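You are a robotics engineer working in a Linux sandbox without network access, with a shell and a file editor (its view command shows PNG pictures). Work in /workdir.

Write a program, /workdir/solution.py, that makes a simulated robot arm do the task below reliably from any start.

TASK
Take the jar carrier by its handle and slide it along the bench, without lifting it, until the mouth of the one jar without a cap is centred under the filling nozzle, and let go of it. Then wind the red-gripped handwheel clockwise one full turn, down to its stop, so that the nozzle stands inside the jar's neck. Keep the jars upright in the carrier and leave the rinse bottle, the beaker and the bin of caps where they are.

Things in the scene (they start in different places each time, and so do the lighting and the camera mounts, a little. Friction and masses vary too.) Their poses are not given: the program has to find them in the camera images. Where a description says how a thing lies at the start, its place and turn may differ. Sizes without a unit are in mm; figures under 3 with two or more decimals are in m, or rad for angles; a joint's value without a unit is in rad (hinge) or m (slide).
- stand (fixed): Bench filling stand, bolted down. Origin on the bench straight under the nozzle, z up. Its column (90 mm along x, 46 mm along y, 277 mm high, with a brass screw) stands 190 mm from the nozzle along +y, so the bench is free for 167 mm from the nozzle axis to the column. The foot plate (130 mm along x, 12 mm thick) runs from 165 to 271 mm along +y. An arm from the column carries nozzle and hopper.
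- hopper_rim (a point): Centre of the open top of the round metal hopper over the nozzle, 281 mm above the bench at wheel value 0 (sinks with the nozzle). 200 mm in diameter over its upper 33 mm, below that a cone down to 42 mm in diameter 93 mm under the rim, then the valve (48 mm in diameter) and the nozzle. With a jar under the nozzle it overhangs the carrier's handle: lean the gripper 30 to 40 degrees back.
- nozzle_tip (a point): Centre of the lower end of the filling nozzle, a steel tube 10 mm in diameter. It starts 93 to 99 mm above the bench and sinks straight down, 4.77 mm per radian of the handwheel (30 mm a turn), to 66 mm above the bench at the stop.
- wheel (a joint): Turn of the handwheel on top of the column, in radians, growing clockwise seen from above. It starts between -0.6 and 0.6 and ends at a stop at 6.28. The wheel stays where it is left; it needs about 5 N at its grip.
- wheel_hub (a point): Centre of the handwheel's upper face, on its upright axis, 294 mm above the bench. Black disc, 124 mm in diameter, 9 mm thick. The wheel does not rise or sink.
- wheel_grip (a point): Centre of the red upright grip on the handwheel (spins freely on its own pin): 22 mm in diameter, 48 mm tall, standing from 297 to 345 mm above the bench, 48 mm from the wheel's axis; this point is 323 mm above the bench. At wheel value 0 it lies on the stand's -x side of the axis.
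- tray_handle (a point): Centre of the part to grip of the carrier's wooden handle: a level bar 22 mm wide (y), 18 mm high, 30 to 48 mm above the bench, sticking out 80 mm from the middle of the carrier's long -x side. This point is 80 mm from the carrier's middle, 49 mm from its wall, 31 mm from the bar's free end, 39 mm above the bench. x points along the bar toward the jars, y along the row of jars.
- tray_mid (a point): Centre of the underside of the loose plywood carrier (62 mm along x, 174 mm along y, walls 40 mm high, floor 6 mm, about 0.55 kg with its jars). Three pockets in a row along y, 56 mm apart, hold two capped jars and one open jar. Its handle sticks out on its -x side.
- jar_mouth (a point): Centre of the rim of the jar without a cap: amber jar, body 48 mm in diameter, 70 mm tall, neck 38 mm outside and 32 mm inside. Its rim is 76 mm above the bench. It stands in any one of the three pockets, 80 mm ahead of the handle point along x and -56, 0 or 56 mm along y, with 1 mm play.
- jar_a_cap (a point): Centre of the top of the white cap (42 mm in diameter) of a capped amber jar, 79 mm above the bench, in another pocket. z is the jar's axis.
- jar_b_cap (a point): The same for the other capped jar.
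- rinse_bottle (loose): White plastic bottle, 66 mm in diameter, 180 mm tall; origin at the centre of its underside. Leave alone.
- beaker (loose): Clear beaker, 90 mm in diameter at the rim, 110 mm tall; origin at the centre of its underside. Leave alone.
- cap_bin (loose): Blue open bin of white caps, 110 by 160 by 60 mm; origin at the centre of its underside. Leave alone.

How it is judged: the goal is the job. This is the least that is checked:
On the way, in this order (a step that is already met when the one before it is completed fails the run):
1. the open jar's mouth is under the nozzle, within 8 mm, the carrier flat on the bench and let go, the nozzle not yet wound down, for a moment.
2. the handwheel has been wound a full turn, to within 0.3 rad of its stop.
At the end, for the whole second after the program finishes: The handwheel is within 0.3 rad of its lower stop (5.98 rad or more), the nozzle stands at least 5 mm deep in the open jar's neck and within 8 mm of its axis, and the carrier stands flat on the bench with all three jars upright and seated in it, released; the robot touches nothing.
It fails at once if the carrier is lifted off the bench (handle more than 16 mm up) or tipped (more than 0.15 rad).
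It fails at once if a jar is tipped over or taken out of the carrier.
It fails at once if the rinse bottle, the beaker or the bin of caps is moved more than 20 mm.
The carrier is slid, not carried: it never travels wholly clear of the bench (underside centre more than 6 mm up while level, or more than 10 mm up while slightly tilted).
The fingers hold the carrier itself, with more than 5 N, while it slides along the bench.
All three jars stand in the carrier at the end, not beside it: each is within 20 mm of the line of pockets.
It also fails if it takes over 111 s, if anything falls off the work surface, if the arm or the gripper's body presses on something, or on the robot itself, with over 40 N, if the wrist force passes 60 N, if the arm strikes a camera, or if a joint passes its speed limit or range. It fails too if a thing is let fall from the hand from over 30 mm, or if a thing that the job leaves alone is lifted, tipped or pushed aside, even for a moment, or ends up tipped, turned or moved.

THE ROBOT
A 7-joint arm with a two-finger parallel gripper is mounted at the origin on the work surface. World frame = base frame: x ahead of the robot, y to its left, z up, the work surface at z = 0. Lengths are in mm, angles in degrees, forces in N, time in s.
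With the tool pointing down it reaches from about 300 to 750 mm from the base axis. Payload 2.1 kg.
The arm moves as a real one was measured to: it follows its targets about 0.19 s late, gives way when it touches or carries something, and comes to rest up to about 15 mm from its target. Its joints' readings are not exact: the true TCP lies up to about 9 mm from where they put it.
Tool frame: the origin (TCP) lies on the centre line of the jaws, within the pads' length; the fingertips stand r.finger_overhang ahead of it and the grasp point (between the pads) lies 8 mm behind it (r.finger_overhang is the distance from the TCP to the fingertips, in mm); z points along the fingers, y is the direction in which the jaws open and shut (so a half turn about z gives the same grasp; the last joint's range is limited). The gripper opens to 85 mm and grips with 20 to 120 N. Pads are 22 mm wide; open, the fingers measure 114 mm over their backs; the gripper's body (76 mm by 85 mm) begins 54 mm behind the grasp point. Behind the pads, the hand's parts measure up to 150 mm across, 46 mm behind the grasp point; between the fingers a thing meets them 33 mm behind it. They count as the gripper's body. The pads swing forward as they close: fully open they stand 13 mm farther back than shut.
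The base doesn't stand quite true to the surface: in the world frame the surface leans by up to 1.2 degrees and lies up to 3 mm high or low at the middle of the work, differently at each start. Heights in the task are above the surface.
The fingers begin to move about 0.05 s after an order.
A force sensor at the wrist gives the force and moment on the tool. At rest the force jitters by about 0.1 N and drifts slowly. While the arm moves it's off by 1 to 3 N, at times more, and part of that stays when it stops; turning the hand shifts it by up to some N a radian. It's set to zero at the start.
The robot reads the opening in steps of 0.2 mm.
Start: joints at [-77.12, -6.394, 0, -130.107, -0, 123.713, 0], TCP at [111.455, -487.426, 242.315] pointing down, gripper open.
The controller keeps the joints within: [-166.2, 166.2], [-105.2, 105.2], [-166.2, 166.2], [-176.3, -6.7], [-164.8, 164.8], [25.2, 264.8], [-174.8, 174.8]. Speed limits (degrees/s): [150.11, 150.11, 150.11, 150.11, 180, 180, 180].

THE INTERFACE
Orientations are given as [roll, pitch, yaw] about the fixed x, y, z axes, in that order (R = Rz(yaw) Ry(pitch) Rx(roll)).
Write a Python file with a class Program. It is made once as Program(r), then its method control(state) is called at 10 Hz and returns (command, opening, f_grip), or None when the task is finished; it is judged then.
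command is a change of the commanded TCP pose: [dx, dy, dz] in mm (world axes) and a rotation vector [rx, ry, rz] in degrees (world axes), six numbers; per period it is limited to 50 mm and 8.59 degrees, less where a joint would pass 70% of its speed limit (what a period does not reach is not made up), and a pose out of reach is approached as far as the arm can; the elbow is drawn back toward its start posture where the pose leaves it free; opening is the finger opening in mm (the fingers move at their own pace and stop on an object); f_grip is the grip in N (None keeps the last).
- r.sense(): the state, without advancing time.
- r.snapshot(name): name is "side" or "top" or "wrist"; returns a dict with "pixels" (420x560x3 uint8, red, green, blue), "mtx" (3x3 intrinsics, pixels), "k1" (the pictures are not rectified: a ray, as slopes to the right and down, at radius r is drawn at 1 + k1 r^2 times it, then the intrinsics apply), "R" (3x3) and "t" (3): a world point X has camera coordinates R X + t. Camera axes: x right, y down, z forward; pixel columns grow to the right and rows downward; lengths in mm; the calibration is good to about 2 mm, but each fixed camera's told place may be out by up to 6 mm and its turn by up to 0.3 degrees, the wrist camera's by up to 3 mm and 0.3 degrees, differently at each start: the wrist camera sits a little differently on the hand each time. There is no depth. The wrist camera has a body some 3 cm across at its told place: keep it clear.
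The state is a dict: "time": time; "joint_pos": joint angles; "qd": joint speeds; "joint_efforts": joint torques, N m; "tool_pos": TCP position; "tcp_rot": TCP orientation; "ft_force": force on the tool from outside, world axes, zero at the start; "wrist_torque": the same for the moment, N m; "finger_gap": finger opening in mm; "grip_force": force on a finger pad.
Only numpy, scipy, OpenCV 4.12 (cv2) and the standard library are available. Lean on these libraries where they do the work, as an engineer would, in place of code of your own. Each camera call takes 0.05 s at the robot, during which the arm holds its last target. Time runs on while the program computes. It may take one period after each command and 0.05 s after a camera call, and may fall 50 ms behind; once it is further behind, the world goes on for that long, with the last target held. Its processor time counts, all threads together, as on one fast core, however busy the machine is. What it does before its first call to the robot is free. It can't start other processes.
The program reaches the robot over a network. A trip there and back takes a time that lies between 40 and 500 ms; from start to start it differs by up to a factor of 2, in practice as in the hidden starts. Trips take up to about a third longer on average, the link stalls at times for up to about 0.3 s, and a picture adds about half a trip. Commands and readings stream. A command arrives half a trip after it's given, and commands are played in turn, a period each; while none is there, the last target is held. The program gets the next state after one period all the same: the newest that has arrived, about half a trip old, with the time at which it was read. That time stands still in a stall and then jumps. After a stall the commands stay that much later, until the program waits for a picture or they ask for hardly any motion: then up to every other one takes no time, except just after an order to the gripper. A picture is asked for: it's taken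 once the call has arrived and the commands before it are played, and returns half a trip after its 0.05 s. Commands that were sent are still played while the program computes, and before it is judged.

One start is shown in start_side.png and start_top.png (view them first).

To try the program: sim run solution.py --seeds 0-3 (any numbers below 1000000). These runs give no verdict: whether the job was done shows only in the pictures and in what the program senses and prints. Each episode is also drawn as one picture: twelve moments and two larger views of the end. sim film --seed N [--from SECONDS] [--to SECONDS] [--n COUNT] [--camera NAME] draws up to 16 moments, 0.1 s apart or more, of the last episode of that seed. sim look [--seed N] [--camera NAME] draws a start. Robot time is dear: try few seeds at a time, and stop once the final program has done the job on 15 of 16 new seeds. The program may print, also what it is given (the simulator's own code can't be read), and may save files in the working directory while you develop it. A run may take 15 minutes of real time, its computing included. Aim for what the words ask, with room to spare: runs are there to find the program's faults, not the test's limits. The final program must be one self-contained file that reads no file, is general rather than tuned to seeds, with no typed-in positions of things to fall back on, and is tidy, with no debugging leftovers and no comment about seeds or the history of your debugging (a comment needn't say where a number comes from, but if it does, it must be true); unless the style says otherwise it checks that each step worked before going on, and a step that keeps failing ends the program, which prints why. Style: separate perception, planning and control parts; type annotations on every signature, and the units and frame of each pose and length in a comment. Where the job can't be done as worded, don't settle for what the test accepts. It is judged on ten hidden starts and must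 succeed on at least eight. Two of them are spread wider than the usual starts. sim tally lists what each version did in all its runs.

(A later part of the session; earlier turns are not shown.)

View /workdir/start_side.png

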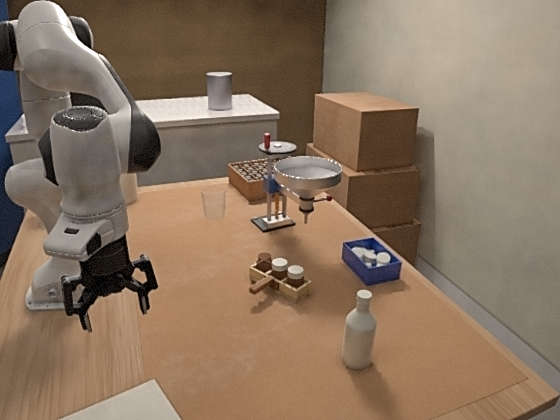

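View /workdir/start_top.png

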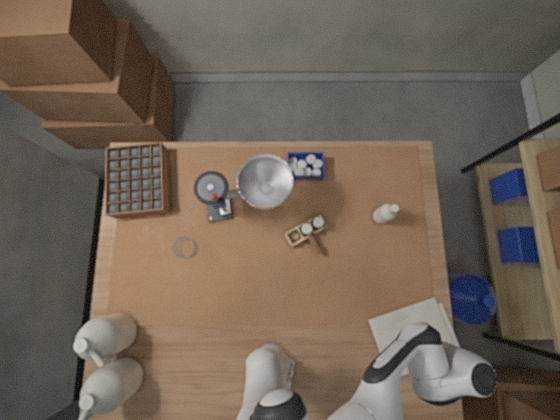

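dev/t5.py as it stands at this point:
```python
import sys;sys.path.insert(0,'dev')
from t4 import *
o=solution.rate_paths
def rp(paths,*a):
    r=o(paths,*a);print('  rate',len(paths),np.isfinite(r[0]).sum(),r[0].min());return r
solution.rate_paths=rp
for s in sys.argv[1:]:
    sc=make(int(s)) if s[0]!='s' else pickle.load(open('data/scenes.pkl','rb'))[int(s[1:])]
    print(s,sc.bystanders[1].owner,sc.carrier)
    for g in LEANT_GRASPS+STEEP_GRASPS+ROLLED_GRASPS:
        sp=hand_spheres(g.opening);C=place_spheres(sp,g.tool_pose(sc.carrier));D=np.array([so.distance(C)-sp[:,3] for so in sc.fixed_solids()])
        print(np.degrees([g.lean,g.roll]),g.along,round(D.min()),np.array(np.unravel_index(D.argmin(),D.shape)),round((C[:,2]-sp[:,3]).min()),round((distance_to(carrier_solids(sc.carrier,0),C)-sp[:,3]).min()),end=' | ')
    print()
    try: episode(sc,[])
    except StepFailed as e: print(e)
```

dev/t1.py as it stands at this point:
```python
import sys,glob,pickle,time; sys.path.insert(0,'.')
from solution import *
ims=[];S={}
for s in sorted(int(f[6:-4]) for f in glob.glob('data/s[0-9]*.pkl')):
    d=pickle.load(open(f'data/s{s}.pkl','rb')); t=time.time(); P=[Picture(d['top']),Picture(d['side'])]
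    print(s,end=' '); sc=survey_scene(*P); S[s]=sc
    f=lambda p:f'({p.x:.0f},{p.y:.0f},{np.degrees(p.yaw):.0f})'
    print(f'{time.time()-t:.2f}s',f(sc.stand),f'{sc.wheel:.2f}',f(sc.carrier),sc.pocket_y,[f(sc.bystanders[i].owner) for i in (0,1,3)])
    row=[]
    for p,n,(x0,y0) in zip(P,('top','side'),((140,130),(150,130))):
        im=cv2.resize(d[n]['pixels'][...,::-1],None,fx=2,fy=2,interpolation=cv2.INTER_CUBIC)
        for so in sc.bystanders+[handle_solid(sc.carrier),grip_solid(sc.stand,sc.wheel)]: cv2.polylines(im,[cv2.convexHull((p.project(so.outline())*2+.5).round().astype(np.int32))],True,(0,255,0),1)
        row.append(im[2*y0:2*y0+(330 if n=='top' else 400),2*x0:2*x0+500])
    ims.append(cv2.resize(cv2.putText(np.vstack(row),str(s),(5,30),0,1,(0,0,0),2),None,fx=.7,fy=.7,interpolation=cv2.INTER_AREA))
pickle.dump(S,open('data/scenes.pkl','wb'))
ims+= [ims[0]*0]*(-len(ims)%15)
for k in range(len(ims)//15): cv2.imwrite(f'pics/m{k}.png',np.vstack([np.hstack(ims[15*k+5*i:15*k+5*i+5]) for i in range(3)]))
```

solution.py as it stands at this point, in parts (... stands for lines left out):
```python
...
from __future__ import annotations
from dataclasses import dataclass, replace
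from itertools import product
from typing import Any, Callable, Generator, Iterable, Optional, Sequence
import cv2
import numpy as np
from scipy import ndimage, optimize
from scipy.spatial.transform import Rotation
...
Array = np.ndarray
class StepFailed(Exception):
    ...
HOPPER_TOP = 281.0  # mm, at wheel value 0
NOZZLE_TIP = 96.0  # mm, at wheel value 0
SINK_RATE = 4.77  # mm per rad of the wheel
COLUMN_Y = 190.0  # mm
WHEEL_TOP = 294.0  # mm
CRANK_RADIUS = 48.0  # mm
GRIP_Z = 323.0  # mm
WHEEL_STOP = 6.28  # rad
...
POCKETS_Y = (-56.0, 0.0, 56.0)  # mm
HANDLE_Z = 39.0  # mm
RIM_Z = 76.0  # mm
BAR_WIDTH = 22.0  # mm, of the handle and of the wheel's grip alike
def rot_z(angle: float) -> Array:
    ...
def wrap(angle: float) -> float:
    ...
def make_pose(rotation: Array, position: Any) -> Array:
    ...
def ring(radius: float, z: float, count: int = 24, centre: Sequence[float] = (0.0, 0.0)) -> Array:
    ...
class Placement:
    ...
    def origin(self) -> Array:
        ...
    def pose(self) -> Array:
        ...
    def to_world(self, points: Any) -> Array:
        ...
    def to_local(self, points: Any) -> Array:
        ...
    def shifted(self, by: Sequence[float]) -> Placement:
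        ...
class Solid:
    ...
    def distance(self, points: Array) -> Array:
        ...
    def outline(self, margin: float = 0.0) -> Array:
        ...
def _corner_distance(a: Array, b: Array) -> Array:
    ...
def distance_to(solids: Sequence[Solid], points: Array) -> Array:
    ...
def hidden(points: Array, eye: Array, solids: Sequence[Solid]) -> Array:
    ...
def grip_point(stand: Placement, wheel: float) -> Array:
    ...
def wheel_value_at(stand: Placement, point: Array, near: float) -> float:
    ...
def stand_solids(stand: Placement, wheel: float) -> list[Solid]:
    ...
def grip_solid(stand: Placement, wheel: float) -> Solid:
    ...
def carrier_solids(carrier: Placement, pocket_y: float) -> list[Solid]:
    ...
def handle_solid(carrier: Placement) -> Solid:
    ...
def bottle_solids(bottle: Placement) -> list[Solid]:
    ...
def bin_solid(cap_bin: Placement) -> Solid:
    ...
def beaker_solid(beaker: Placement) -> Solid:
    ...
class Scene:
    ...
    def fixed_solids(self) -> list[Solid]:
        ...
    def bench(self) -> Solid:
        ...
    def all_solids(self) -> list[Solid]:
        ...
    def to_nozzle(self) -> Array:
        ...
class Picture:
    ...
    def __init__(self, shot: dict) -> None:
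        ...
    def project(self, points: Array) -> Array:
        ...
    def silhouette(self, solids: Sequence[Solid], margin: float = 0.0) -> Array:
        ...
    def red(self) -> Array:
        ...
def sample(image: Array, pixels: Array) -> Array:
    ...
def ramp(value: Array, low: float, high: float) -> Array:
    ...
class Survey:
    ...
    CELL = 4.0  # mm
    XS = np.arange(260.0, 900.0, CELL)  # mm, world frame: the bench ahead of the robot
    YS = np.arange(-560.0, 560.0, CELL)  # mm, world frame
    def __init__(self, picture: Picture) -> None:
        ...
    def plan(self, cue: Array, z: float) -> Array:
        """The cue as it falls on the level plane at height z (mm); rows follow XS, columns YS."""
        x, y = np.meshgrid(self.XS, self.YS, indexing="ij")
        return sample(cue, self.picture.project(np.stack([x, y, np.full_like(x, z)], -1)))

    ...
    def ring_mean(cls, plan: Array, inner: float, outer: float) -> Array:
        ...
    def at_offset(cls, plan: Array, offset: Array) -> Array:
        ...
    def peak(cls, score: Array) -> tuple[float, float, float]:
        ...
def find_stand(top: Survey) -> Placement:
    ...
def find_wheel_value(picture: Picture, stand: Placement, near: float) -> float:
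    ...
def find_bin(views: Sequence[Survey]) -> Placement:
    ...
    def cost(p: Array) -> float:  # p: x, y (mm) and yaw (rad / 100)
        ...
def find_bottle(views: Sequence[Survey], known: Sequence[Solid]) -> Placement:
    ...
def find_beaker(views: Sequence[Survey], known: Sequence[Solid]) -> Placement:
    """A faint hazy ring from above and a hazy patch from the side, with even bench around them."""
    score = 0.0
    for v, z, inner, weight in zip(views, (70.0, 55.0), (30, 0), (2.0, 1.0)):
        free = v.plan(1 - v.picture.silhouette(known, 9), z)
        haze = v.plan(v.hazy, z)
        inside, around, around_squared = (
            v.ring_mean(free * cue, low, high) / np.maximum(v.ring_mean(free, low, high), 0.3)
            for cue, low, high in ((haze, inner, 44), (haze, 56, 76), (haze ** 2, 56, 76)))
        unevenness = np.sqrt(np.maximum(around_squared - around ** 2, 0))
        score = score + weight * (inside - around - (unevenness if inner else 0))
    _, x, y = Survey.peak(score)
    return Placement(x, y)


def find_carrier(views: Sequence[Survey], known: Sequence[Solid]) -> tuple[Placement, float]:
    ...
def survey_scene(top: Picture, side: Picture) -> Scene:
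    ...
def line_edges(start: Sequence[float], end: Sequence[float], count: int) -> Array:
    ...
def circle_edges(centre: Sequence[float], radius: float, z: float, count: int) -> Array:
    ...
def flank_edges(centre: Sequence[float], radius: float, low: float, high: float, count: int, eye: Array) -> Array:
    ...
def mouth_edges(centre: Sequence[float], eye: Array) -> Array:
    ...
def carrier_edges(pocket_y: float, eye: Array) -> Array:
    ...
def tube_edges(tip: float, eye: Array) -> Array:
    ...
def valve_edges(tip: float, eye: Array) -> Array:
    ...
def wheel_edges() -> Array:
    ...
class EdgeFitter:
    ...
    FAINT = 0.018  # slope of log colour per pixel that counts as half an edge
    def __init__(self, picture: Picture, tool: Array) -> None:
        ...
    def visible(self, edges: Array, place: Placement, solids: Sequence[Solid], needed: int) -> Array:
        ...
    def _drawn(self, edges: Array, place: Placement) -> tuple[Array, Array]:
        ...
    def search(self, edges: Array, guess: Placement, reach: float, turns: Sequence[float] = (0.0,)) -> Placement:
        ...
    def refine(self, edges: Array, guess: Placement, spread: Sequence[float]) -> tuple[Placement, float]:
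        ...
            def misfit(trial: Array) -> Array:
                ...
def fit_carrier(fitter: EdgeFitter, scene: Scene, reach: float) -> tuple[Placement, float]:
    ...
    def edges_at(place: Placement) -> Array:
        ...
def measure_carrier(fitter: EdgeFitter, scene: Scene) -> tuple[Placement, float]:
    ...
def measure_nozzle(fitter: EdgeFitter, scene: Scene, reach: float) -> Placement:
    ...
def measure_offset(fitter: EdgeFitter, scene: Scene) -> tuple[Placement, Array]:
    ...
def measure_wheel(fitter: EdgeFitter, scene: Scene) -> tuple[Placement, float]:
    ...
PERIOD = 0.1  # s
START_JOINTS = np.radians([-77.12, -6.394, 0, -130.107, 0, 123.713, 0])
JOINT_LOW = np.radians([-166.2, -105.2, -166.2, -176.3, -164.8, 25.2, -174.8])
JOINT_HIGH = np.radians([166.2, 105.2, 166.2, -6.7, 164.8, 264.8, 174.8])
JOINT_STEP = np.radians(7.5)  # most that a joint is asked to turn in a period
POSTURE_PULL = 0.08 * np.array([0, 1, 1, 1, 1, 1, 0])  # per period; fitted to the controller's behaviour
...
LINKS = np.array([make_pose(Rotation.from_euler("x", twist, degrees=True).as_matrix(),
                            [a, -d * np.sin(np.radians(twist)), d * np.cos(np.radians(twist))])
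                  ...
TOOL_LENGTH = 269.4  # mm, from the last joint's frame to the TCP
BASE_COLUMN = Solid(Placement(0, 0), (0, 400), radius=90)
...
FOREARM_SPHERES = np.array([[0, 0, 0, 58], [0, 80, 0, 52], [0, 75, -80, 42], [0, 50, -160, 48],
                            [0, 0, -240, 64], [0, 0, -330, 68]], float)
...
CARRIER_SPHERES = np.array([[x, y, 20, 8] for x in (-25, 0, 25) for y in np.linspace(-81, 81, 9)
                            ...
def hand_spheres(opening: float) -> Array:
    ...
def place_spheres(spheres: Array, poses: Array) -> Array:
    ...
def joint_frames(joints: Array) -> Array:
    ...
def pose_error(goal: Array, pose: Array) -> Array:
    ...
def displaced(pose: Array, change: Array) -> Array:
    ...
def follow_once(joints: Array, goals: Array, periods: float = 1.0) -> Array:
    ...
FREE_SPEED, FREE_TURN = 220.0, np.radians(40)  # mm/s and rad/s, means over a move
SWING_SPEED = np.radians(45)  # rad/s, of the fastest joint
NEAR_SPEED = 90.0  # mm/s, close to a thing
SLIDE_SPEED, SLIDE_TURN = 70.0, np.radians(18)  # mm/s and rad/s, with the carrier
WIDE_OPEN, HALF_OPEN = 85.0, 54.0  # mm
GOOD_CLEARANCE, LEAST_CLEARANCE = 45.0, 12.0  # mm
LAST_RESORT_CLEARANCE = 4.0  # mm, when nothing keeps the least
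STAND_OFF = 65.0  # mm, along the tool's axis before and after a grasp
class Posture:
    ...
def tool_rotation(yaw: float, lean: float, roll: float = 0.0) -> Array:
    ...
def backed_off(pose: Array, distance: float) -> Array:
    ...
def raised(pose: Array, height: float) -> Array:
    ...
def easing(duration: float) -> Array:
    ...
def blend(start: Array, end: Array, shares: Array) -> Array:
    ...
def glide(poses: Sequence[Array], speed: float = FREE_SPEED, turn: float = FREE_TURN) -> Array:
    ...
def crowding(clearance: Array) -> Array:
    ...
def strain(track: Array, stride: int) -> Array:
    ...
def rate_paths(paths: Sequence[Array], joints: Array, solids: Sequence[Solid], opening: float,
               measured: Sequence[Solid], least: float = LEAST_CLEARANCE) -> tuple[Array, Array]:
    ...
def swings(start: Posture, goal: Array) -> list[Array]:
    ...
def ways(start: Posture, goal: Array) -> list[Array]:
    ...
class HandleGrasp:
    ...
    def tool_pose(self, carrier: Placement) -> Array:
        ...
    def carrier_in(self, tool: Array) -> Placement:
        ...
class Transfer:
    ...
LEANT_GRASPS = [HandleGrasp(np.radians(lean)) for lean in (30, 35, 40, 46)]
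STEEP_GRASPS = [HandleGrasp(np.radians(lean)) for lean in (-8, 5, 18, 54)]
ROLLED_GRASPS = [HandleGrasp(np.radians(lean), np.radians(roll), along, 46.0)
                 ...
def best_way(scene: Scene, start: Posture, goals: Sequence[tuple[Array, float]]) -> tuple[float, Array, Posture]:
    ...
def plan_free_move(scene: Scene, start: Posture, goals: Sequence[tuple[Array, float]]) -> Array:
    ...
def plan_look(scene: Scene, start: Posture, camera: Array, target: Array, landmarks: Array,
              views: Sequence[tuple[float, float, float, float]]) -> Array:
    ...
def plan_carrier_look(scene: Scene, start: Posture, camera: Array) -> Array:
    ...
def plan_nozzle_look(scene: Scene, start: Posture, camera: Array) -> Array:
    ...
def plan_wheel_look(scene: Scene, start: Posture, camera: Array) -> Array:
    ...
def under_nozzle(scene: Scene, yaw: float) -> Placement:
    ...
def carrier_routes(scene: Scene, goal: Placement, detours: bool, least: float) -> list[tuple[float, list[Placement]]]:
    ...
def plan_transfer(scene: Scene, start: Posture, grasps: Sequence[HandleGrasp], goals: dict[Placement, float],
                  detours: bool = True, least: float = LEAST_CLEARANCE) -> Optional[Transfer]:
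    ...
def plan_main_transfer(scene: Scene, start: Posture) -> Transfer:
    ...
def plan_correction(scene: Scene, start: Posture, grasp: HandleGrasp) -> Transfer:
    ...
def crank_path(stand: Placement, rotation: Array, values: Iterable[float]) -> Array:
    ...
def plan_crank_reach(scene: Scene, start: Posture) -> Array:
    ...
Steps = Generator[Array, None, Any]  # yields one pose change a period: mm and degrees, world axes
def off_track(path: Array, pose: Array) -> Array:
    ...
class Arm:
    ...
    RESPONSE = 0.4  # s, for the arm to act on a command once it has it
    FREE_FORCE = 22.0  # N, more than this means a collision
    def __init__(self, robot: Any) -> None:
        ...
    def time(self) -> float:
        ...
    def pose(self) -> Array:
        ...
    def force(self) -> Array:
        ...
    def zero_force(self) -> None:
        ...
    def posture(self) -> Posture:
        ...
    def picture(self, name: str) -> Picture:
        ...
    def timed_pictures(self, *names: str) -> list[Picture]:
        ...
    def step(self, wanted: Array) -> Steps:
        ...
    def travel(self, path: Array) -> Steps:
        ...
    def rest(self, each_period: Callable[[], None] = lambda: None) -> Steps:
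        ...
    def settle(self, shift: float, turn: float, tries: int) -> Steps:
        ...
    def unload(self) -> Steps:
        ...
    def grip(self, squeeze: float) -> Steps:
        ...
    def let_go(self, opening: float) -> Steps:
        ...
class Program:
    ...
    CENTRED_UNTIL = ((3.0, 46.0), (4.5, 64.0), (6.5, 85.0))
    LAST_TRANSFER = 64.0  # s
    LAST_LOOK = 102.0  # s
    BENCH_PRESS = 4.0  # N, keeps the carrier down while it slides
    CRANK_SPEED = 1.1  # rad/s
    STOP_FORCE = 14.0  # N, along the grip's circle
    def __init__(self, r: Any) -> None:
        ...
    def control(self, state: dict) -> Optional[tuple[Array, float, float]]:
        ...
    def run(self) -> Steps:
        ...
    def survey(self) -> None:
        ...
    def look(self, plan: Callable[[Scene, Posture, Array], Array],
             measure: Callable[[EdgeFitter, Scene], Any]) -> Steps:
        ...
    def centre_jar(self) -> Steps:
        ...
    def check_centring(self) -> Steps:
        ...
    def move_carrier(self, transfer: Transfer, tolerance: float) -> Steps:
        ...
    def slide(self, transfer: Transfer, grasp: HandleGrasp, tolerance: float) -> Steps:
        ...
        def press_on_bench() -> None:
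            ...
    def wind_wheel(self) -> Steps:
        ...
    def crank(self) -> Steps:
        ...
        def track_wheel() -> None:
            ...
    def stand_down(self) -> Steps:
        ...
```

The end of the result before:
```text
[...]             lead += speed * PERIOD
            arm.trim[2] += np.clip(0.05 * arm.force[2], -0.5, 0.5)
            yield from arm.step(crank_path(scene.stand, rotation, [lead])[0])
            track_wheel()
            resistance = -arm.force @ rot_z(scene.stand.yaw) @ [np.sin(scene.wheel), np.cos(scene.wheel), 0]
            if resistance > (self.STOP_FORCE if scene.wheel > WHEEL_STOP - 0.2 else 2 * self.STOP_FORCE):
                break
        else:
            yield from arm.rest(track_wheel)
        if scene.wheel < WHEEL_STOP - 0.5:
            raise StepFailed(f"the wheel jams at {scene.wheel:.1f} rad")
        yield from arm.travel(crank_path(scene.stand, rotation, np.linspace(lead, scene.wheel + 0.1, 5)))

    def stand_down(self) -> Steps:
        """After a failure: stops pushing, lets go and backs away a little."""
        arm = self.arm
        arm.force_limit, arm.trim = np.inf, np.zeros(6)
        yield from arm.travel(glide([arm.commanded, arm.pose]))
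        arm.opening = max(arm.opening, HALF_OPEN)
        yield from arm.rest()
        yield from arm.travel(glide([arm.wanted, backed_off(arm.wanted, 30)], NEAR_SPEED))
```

```bash
cd /workdir && cp solution.py dev/sol_before_beaker.py && cat > dev/t5.py <<'E'
import sys,glob,pickle; sys.path.insert(0,'.')
import solution
from solution import *
cap={}
op=Survey.peak.__func__
def pk(cls,score): cap['s']=score; return op(cls,score)
Survey.peak=classmethod(pk)
for s in sorted(int(f[6:-4]) for f in glob.glob('data/s[0-9]*.pkl')):
    d=pickle.load(open(f'data/s{s}.pkl','rb')); sc=survey_scene(Picture(d['top']),Picture(d['side']))
    S=np.array(cap['s']); x,y=np.meshgrid(Survey.XS,Survey.YS,indexing='ij')
    known=stand_solids(sc.stand,sc.wheel)+sc.bystanders[:3]+carrier_solids(sc.carrier,sc.pocket_y)
    out=[]
    for k in range(3):
        v,px,py=op(Survey,S); out.append(f'{v:.2f}({px:.0f},{py:.0f}) d{distance_to(known,np.array([px,py,30.])):.0f}'); S[np.hypot(x-px,y-py)<70]=-9
    print(s,' | '.join(out))
E
OMP_NUM_THREADS=1 python3 dev/t5.py
```

```text
0 0.50(428,344) d244 | 0.47(896,-508) d292 | 0.34(896,-328) d270
1 0.80(420,376) d101 | 0.60(732,52) d-1 | 0.56(844,528) d427
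2 0.64(444,364) d162 | 0.31(800,-76) d-16 | 0.30(664,504) d274
3 0.92(432,280) d119 | 0.58(656,504) d251 | 0.35(896,-324) d228
4 1.42(452,272) d238 | 0.40(780,556) d414 | 0.35(680,556) d398
6 1.19(360,312) d98 | 0.36(768,-116) d-3 | 0.23(896,-508) d293
8 1.28(292,408) d91 | 0.30(804,544) d386 | 0.24(896,-508) d268
9 0.55(456,352) d139 | 0.37(896,-324) d225 | 0.34(896,-508) d318
12 1.30(516,496) d114 | 0.31(764,-52) d-10 | 0.27(656,504) d185
16 1.34(396,340) d206 | 0.36(388,264) d147 | 0.28(736,-28) d-6
18 1.04(472,300) d81 | 0.59(764,-76) d-5 | 0.35(880,48) d35
22 0.93(396,296) d174 | 0.46(764,556) d430 | 0.27(644,-500) d8
23 1.30(408,328) d230 | 0.35(896,-504) d224 | 0.32(840,-156) d-15
24 0.40(896,-508) d262 | 0.40(652,512) d386 | 0.35(460,356) d222
29 0.80(428,336) d169 | 0.60(648,508) d188 | 0.21(896,-508) d230
30 1.55(404,408) d88 | 0.47(404,328) d20 | 0.26(296,556) d256
31 1.42(444,324) d176 | 0.33(896,-320) d209 | 0.31(896,20) d46
33 0.75(472,336) d137 | 0.43(656,508) d215 | 0.42(896,-508) d237
35 1.31(424,324) d216 | 0.38(896,-328) d311 | 0.37(896,-512) d317
41 1.40(468,268) d99 | 0.66(648,508) d183 | 0.50(864,200) d38
42 1.30(488,364) d155 | 0.41(752,-92) d-4 | 0.31(496,504) d294
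46 0.97(364,304) d255 | 0.54(796,-84) d-16 | 0.32(664,-88) d48
47 0.70(392,316) d224 | 0.58(660,516) d269 | 0.40(896,-508) d258
48 0.69(404,308) d113 | 0.50(844,556) d481 | 0.34(868,16) d25
50 1.44(376,332) d105 | 0.43(896,-508) d279 | 0.42(372,256) d122
54 1.05(428,364) d301 | 0.35(896,-264) d39 | 0.33(896,-508) d229
61 0.80(444,360) d110 | 0.40(880,556) d462 | 0.37(896,-512) d257
65 1.69(380,308) d104 | 0.44(864,532) d367 | 0.40(896,-316) d230
67 0.62(360,316) d181 | 0.35(896,-508) d274 | 0.32(656,508) d377
100 0.77(384,316) d95 | 0.37(896,-324) d291 | 0.36(896,-508) d283
101 1.50(396,288) d222 | 0.38(384,216) d235 | 0.33(652,508) d245
102 1.25(400,268) d247 | 0.80(764,56) d31 | 0.63(664,512) d327
103 0.86(420,308) d193 | 0.36(652,512) d350 | 0.31(896,-508) d291
```

```bash
cd /workdir && python3 - <<'E'
s=open('solution.py').read()
old='''    _, x, y = Survey.peak(score)
    return Placement(x, y)


def find_carrier'''
new='''    cells = Survey.cells(30.0)
    possible = (distance_to(known, cells) > 42) & (np.hypot(cells[..., 0], cells[..., 1]) < 790)
    _, x, y = Survey.peak(np.where(possible, score, -np.inf))
    return Placement(x, y)


def find_carrier'''
assert s.count(old)==1; s=s.replace(old,new)
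old='''"""A faint hazy ring from above and a hazy patch from the side, with even bench around them."""'''
new='''"""A faint hazy ring from above and a hazy patch from the side, on free bench within the arm's reach."""'''
assert s.count(old)==1; s=s.replace(old,new)
old='''        """The cue as it falls on the level plane at height z (mm); rows follow XS, columns YS."""
        x, y = np.meshgrid(self.XS, self.YS, indexing="ij")
        return sample(cue, self.picture.project(np.stack([x, y, np.full_like(x, z)], -1)))
'''
new='''        """The cue as it falls on the level plane at height z (mm)."""
        return sample(cue, self.picture.project(self.cells(z)))

    @classmethod
    def cells(cls, z: float) -> Array:
        """World points (mm) of a plan view at height z (mm); rows follow XS, columns YS."""
        x, y = np.meshgrid(cls.XS, cls.YS, indexing="ij")
        return np.stack([x, y, np.full_like(x, z)], -1)
'''
assert s.count(old)==1; s=s.replace(old,new)
open('solution.py','w').write(s)
E
OMP_NUM_THREADS=1 python3 dev/t1.py && OMP_NUM_THREADS=1 python3 dev/t2.py | cut -c1-220
```

```text
0 0.36s (620,-112,-8) 0.46 (592,-296,4) -56.0 ['(813,95,-5)', '(572,-480,0)', '(428,344,0)']
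1 0.35s (492,12,14) -0.20 (616,-192,28) 56.0 ['(783,-10,-3)', '(548,-448,0)', '(420,376,0)']
2 0.29s (604,-44,4) 0.18 (664,-248,-4) -56.0 ['(824,-15,-10)', '(580,-444,0)', '(444,364,0)']
3 0.38s (624,-20,3) -0.50 (480,-240,8) 56.0 ['(813,-11,-11)', '(612,-500,0)', '(432,280,0)']
4 0.37s (668,-120,-12) 0.19 (544,-296,16) -56.0 ['(857,-11,-10)', '(584,-496,0)', '(452,272,0)']
6 0.37s (556,32,8) 0.65 (556,-220,24) 56.0 ['(816,-51,3)', '(576,-444,0)', '(360,312,0)']
8 0.36s (508,112,25) 0.45 (540,-204,8) 56.0 ['(816,-70,-4)', '(600,-452,0)', '(292,408,0)']
9 0.36s (604,-32,15) 0.35 (508,-336,-36) 56.0 ['(792,-22,-28)', '(556,-420,0)', '(456,352,0)']
12 0.38s (476,108,5) -0.13 (468,-324,8) -56.0 ['(797,13,-11)', '(596,-464,0)', '(516,496,0)']
16 0.38s (492,-124,-12) 0.25 (632,-104,4) -56.0 ['(778,41,6)', '(604,-436,0)', '(396,340,0)']
18 0.37s (516,-52,-2) 0.66 (616,-340,-20) 0.0 ['(799,-4,12)', '(572,-508,0)', '(472,300,0)']
22 0.35s (480,-148,-1) -0.00 (672,-172,-12) -56.0 ['(789,43,-5)', '(636,-460,0)', '(396,296,0)']
23 0.36s (660,-48,-4) 0.22 (512,-372,0) 56.0 ['(824,-87,-22)', '(640,-484,0)', '(408,328,0)']
24 0.36s (504,-136,0) 0.09 (512,-188,8) 56.0 ['(760,8,-15)', '(604,-468,0)', '(460,356,0)']
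29 0.35s (688,52,6) -0.45 (548,-152,-12) -56.0 ['(687,-139,-4)', '(648,-420,0)', '(428,336,0)']
30 0.39s (500,64,13) 0.36 (536,-340,-28) -56.0 ['(791,38,-21)', '(636,-468,0)', '(404,408,0)']
31 0.38s (680,-44,7) 0.23 (416,-316,20) 56.0 ['(794,-35,-1)', '(600,-492,0)', '(444,324,0)']
33 0.34s (688,24,5) 0.22 (564,-176,8) -56.0 ['(684,-212,-6)', '(628,-476,0)', '(472,336,0)']
35 0.34s (564,-144,-4) -0.49 (436,-220,24) -56.0 ['(785,64,-23)', '(552,-448,0)', '(424,324,0)']
41 0.37s (708,52,18) 0.46 (512,-188,12) 0.0 ['(826,88,-24)', '(584,-524,0)', '(468,268,0)']
42 0.37s (516,-60,2) -0.49 (560,-252,-28) -56.0 ['(803,-27,-0)', '(624,-476,0)', '(488,364,0)']
46 0.36s (592,-156,-2) 0.65 (532,-192,-8) 56.0 ['(784,-15,-14)', '(556,-488,0)', '(364,304,0)']
47 0.36s (656,-24,-3) 0.51 (644,-144,28) -56.0 ['(783,32,19)', '(616,-428,0)', '(392,316,0)']
48 0.36s (480,-68,7) 0.28 (660,-140,36) 56.0 ['(798,-34,14)', '(600,-496,0)', '(404,308,0)']
50 0.37s (620,80,17) -0.33 (588,-360,-8) 56.0 ['(772,-64,7)', '(584,-520,0)', '(376,332,0)']
54 0.37s (684,-112,-7) -0.55 (464,-352,4) 56.0 ['(832,-183,-29)', '(636,-480,0)', '(428,364,0)']
61 0.37s (496,-16,11) -0.07 (532,-212,-16) 0.0 ['(792,12,-22)', '(612,-452,0)', '(444,360,0)']
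65 0.38s (524,4,-4) 0.57 (624,-156,0) -56.0 ['(811,-2,-11)', '(608,-500,0)', '(380,308,0)']
67 0.38s (476,-120,-7) 0.18 (600,-228,4) 56.0 ['(764,-110,1)', '(596,-444,0)', '(360,316,0)']
100 0.38s (560,64,4) 0.63 (460,-236,4) -56.0 ['(781,39,2)', '(580,-492,0)', '(384,316,0)']
101 0.39s (708,-4,6) -0.26 (552,-232,12) -56.0 ['(836,47,23)', '(580,-516,0)', '(396,288,0)']
102 0.38s (640,-92,-12) 0.28 (508,-344,4) -56.0 ['(773,-82,13)', '(624,-452,0)', '(400,268,0)']
103 0.38s (624,-116,10) 0.49 (560,-336,-8) 0.0 ['(808,-84,-1)', '(572,-500,0)', '(420,308,0)']
0 lean40 roll0 yaw45 2.7s c10 q56[104. 157.][ 76. 145.] q4 -134 | V2 d312 el28 | wheel 5.8s [   4.    2.    6. -111.   -1.  125.    4.] T=19 cpu=1.7
1 lean40 roll0 yaw56 2.4s c8 q56[ 78. 152.][ 68. 142.] q4 -137 | V2 d312 el28 | wheel 4.9s [  16.  -20.    7. -131.    3.  111.  -42.] T=19 cpu=1.6
2 lean40 roll0 yaw51 3.3s c16 q56[-14. 204.][-13. 171.] q4 -145 | V2 d312 el28 | wheel 7.1s [  11.    2.    5. -108.   -0.  110.   22.] T=22 cpu=1.7
3 lean40 roll0 yaw23 3.5s c11 q56[107. 150.][108. 157.] q4 -131 | V2 d312 el28 | wheel 5.0s [  12.    7.    3. -102.   -0.  108.   19.] T=20 cpu=1.7
4 lean46 roll0 yaw45 3.2s c10 q56[ 90. 145.][ 74. 143.] q4 -125 | V2 d312 el28 | wheel 6.0s [  4.  11.   4. -99.  -2. 122.   3.] T=20 cpu=1.7
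6 lean40 roll0 yaw38 3.0s c9 q56[ 84. 149.][ 95. 152.] q4 -138 | V2 d312 el28 | wheel 4.8s [  20.   -1.    7. -112.    0.  110.  -16.] T=19 cpu=1.6
8 lean40 roll0 yaw57 3.5s c11 q56[116. 154.][ 82. 146.] q4 -139 | V2 d312 el28 | wheel 4.0s [  31.  -29.    3. -147.   15.  140.  -29.] T=19 cpu=1.6
9 lean30 roll0 yaw-8 3.4s c18 q56[  4. 204.][  1. 205.] q4 -155 | V2 d312 el28 | wheel 3.6s [  12.  -19.    5. -140.    2.  144.    1.] T=17 cpu=1.5
12 lean46 roll0 yaw68 5.7s c12 q56[ 96. 142.][ 84. 136.] q4 -155 | V2 d312 el28 | wheel 6.0s [  28.   -9.    7. -120.    1.  111.   21.] T=23 cpu=1.7
16 FAIL no safe way to take the carrier by its handle and slide it under the nozzle
18 lean40 roll0 yaw49 4.1s c16 q56[-11. 210.][-15. 168.] q4 -149 | V2 d312 el28 | wheel 6.6s [  11.   -7.    8. -118.    1.  111.    4.] T=21 cpu=1.7
22 lean-20 roll48 yaw23 4.5s c50 q56[23. 93.][-1. 88.] q4 -96 | lean46 roll0 yaw38 2.3s c9 q56[ 79. 133.][ 84. 136.] q4 -153 | V2 d312 el28 | wheel 5.7s [  -1.  -20.    6. -132.    2.  111.   -1.] T=31 cpu=2.5
23 lean40 roll0 yaw11 4.5s c14 q56[ 97. 154.][122. 161.] q4 -127 | V2 d317 el27 | wheel 4.5s [   9.    8.    4. -103.    4.  123.  -21.] T=22 cpu=1.6
24 lean40 roll0 yaw10 0.4s c6 q56[118. 153.][114. 152.] q4 -148 | V2 d312 el28 | wheel 6.9s [   1.  -16.    6. -128.    2.  112.   20.] T=18 cpu=1.6
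29 lean46 roll0 yaw29 4.8s c30 q56[ -6. 240.][-30. 214.] q4 -142 | V2 d317 el27 | wheel 3.9s [  21.    7.    3. -107.  -22.  130.   56.] T=21 cpu=1.4
30 lean35 roll0 yaw62 5.3s c22 q56[ -6. 210.][-26. 174.] q4 -161 | V2 d312 el28 | wheel 5.4s [ -75.   30.  118. -122.  -27.  105.   25.] T=21 cpu=1.7
31 lean46 roll0 yaw1 5.3s c19 q56[ 75. 135.][149. 157.] q4 -128 | V2 d317 el27 | wheel 4.5s [  10.    4.    4. -109.   -1.  125.    2.] T=24 cpu=1.6
33 lean40 roll0 yaw37 5.0s c23 q56[121. 155.][104. 155.] q4 -130 | V2 d312 el28 | wheel 7.4s [  17.   10.    4. -101.   -1.  123.    3.] T=24 cpu=1.7
35 lean46 roll0 yaw41 2.3s c9 q56[ 86. 134.][ 83. 138.] q4 -141 | V2 d312 el28 | wheel 5.7s [  -2.  -12.    5. -127.    2.  127.   -3.] T=19 cpu=1.8
41 lean5 roll0 yaw19 3.3s c41 q56[  7. 162.][  2. 159.] q4 -138 | lean35 roll0 yaw-1 1.9s c32 q56[-27. 208.][ 12. 202.] q4 -137 | V2 d312 el28 | REPLANNED | wheel 3.8s [  19.    5.    8. -110.  -24.  129.   60.] T=27 cpu
42 lean46 roll0 yaw48 4.5s c31 q56[  8. 234.][-105.  225.] q4 -135 | V2 d312 el28 | wheel 5.8s [   7.  -13.    6. -124.    1.  112.   -3.] T=27 cpu=1.9
46 lean40 roll0 yaw-10 1.0s c16 q56[-22. 226.][-16. 219.] q4 -153 | V2 d312 el28 | wheel 6.7s [   3.    2.    4. -108.   -0.  110.  -17.] T=19 cpu=1.7
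47 lean46 roll0 yaw53 2.0s c8 q56[ 93. 148.][ 77. 142.] q4 -129 | V2 d312 el28 | wheel 6.0s [  13.    9.    5. -102.   -2.  123.    4.] T=19 cpu=1.6
48 lean54 roll0 yaw32 2.2s c18 q56[ 84. 139.][ 77. 133.] q4 -127 | lean46 roll0 yaw47 1.9s c5 q56[ 73. 140.][ 71. 137.] q4 -138 | V2 d312 el28 | wheel 4.8s [   9.  -22.    8. -133.    3.  111.  -40.] T=23 cpu=2.5
50 lean46 roll0 yaw12 5.4s c17 q56[-26. 207.][-12. 227.] q4 -151 | V2 d312 el28 | wheel 3.9s [  23.   -8.    6. -125.  -22.  133.   57.] T=21 cpu=1.6
54 lean46 roll0 yaw-4 4.4s c14 q56[ 98. 143.][147. 158.] q4 -126 | V2 d317 el27 | wheel 4.6s [   3.   11.    2. -100.   -0.  123.   -1.] T=23 cpu=1.7
61 lean54 roll0 yaw38 3.3s c56 q56[-10. 252.][-103.  233.] q4 -114 | lean46 roll0 yaw53 1.8s c15 q56[ 71. 151.][ 75. 140.] q4 -145 | V2 d312 el28 | wheel 6.6s [  13.  -19.    7. -131.    3.  111.   18.] T=30 cpu=2.9
65 lean40 roll0 yaw55 3.3s c19 q56[-15. 213.][-26. 173.] q4 -157 | V2 d312 el28 | wheel 4.9s [ -29.   -2.   52. -112.    2.  110.    3.] T=21 cpu=1.5
67 lean35 roll30 yaw26 1.8s c30 q56[ 69. 141.][ 37. 119.] q4 -106 | lean40 roll0 yaw41 1.9s c8 q56[ 67. 146.][ 67. 143.] q4 -138 | V2 d312 el28 | wheel 4.9s [   2.  -16.    8. -128.    2.  112.  -39.] T=25 cpu=2.5
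100 lean46 roll0 yaw62 4.2s c12 q56[117. 143.][ 83. 138.] q4 -144 | V2 d312 el28 | wheel 5.8s [  22.   -4.    8. -119.   -0.  126.    4.] T=22 cpu=1.7
101 lean40 roll0 yaw55 3.9s c11 q56[103. 153.][ 66. 147.] q4 -121 | V2 d312 el28 | wheel 5.9s [  10.    4.    5. -114.   -0.  142.   -0.] T=21 cpu=1.6
102 lean46 roll0 yaw37 4.2s c12 q56[102. 146.][ 96. 145.] q4 -135 | V2 d312 el28 | wheel 6.4s [   7.    8.    4. -104.   -1.  124.    3.] T=22 cpu=1.7
103 lean46 roll0 yaw34 2.8s c11 q56[127. 152.][ 89. 143.] q4 -129 | V2 d312 el28 | wheel 3.8s [  -1.  -16.   10. -136.    3.  144.    0.] T=18 cpu=1.6
```

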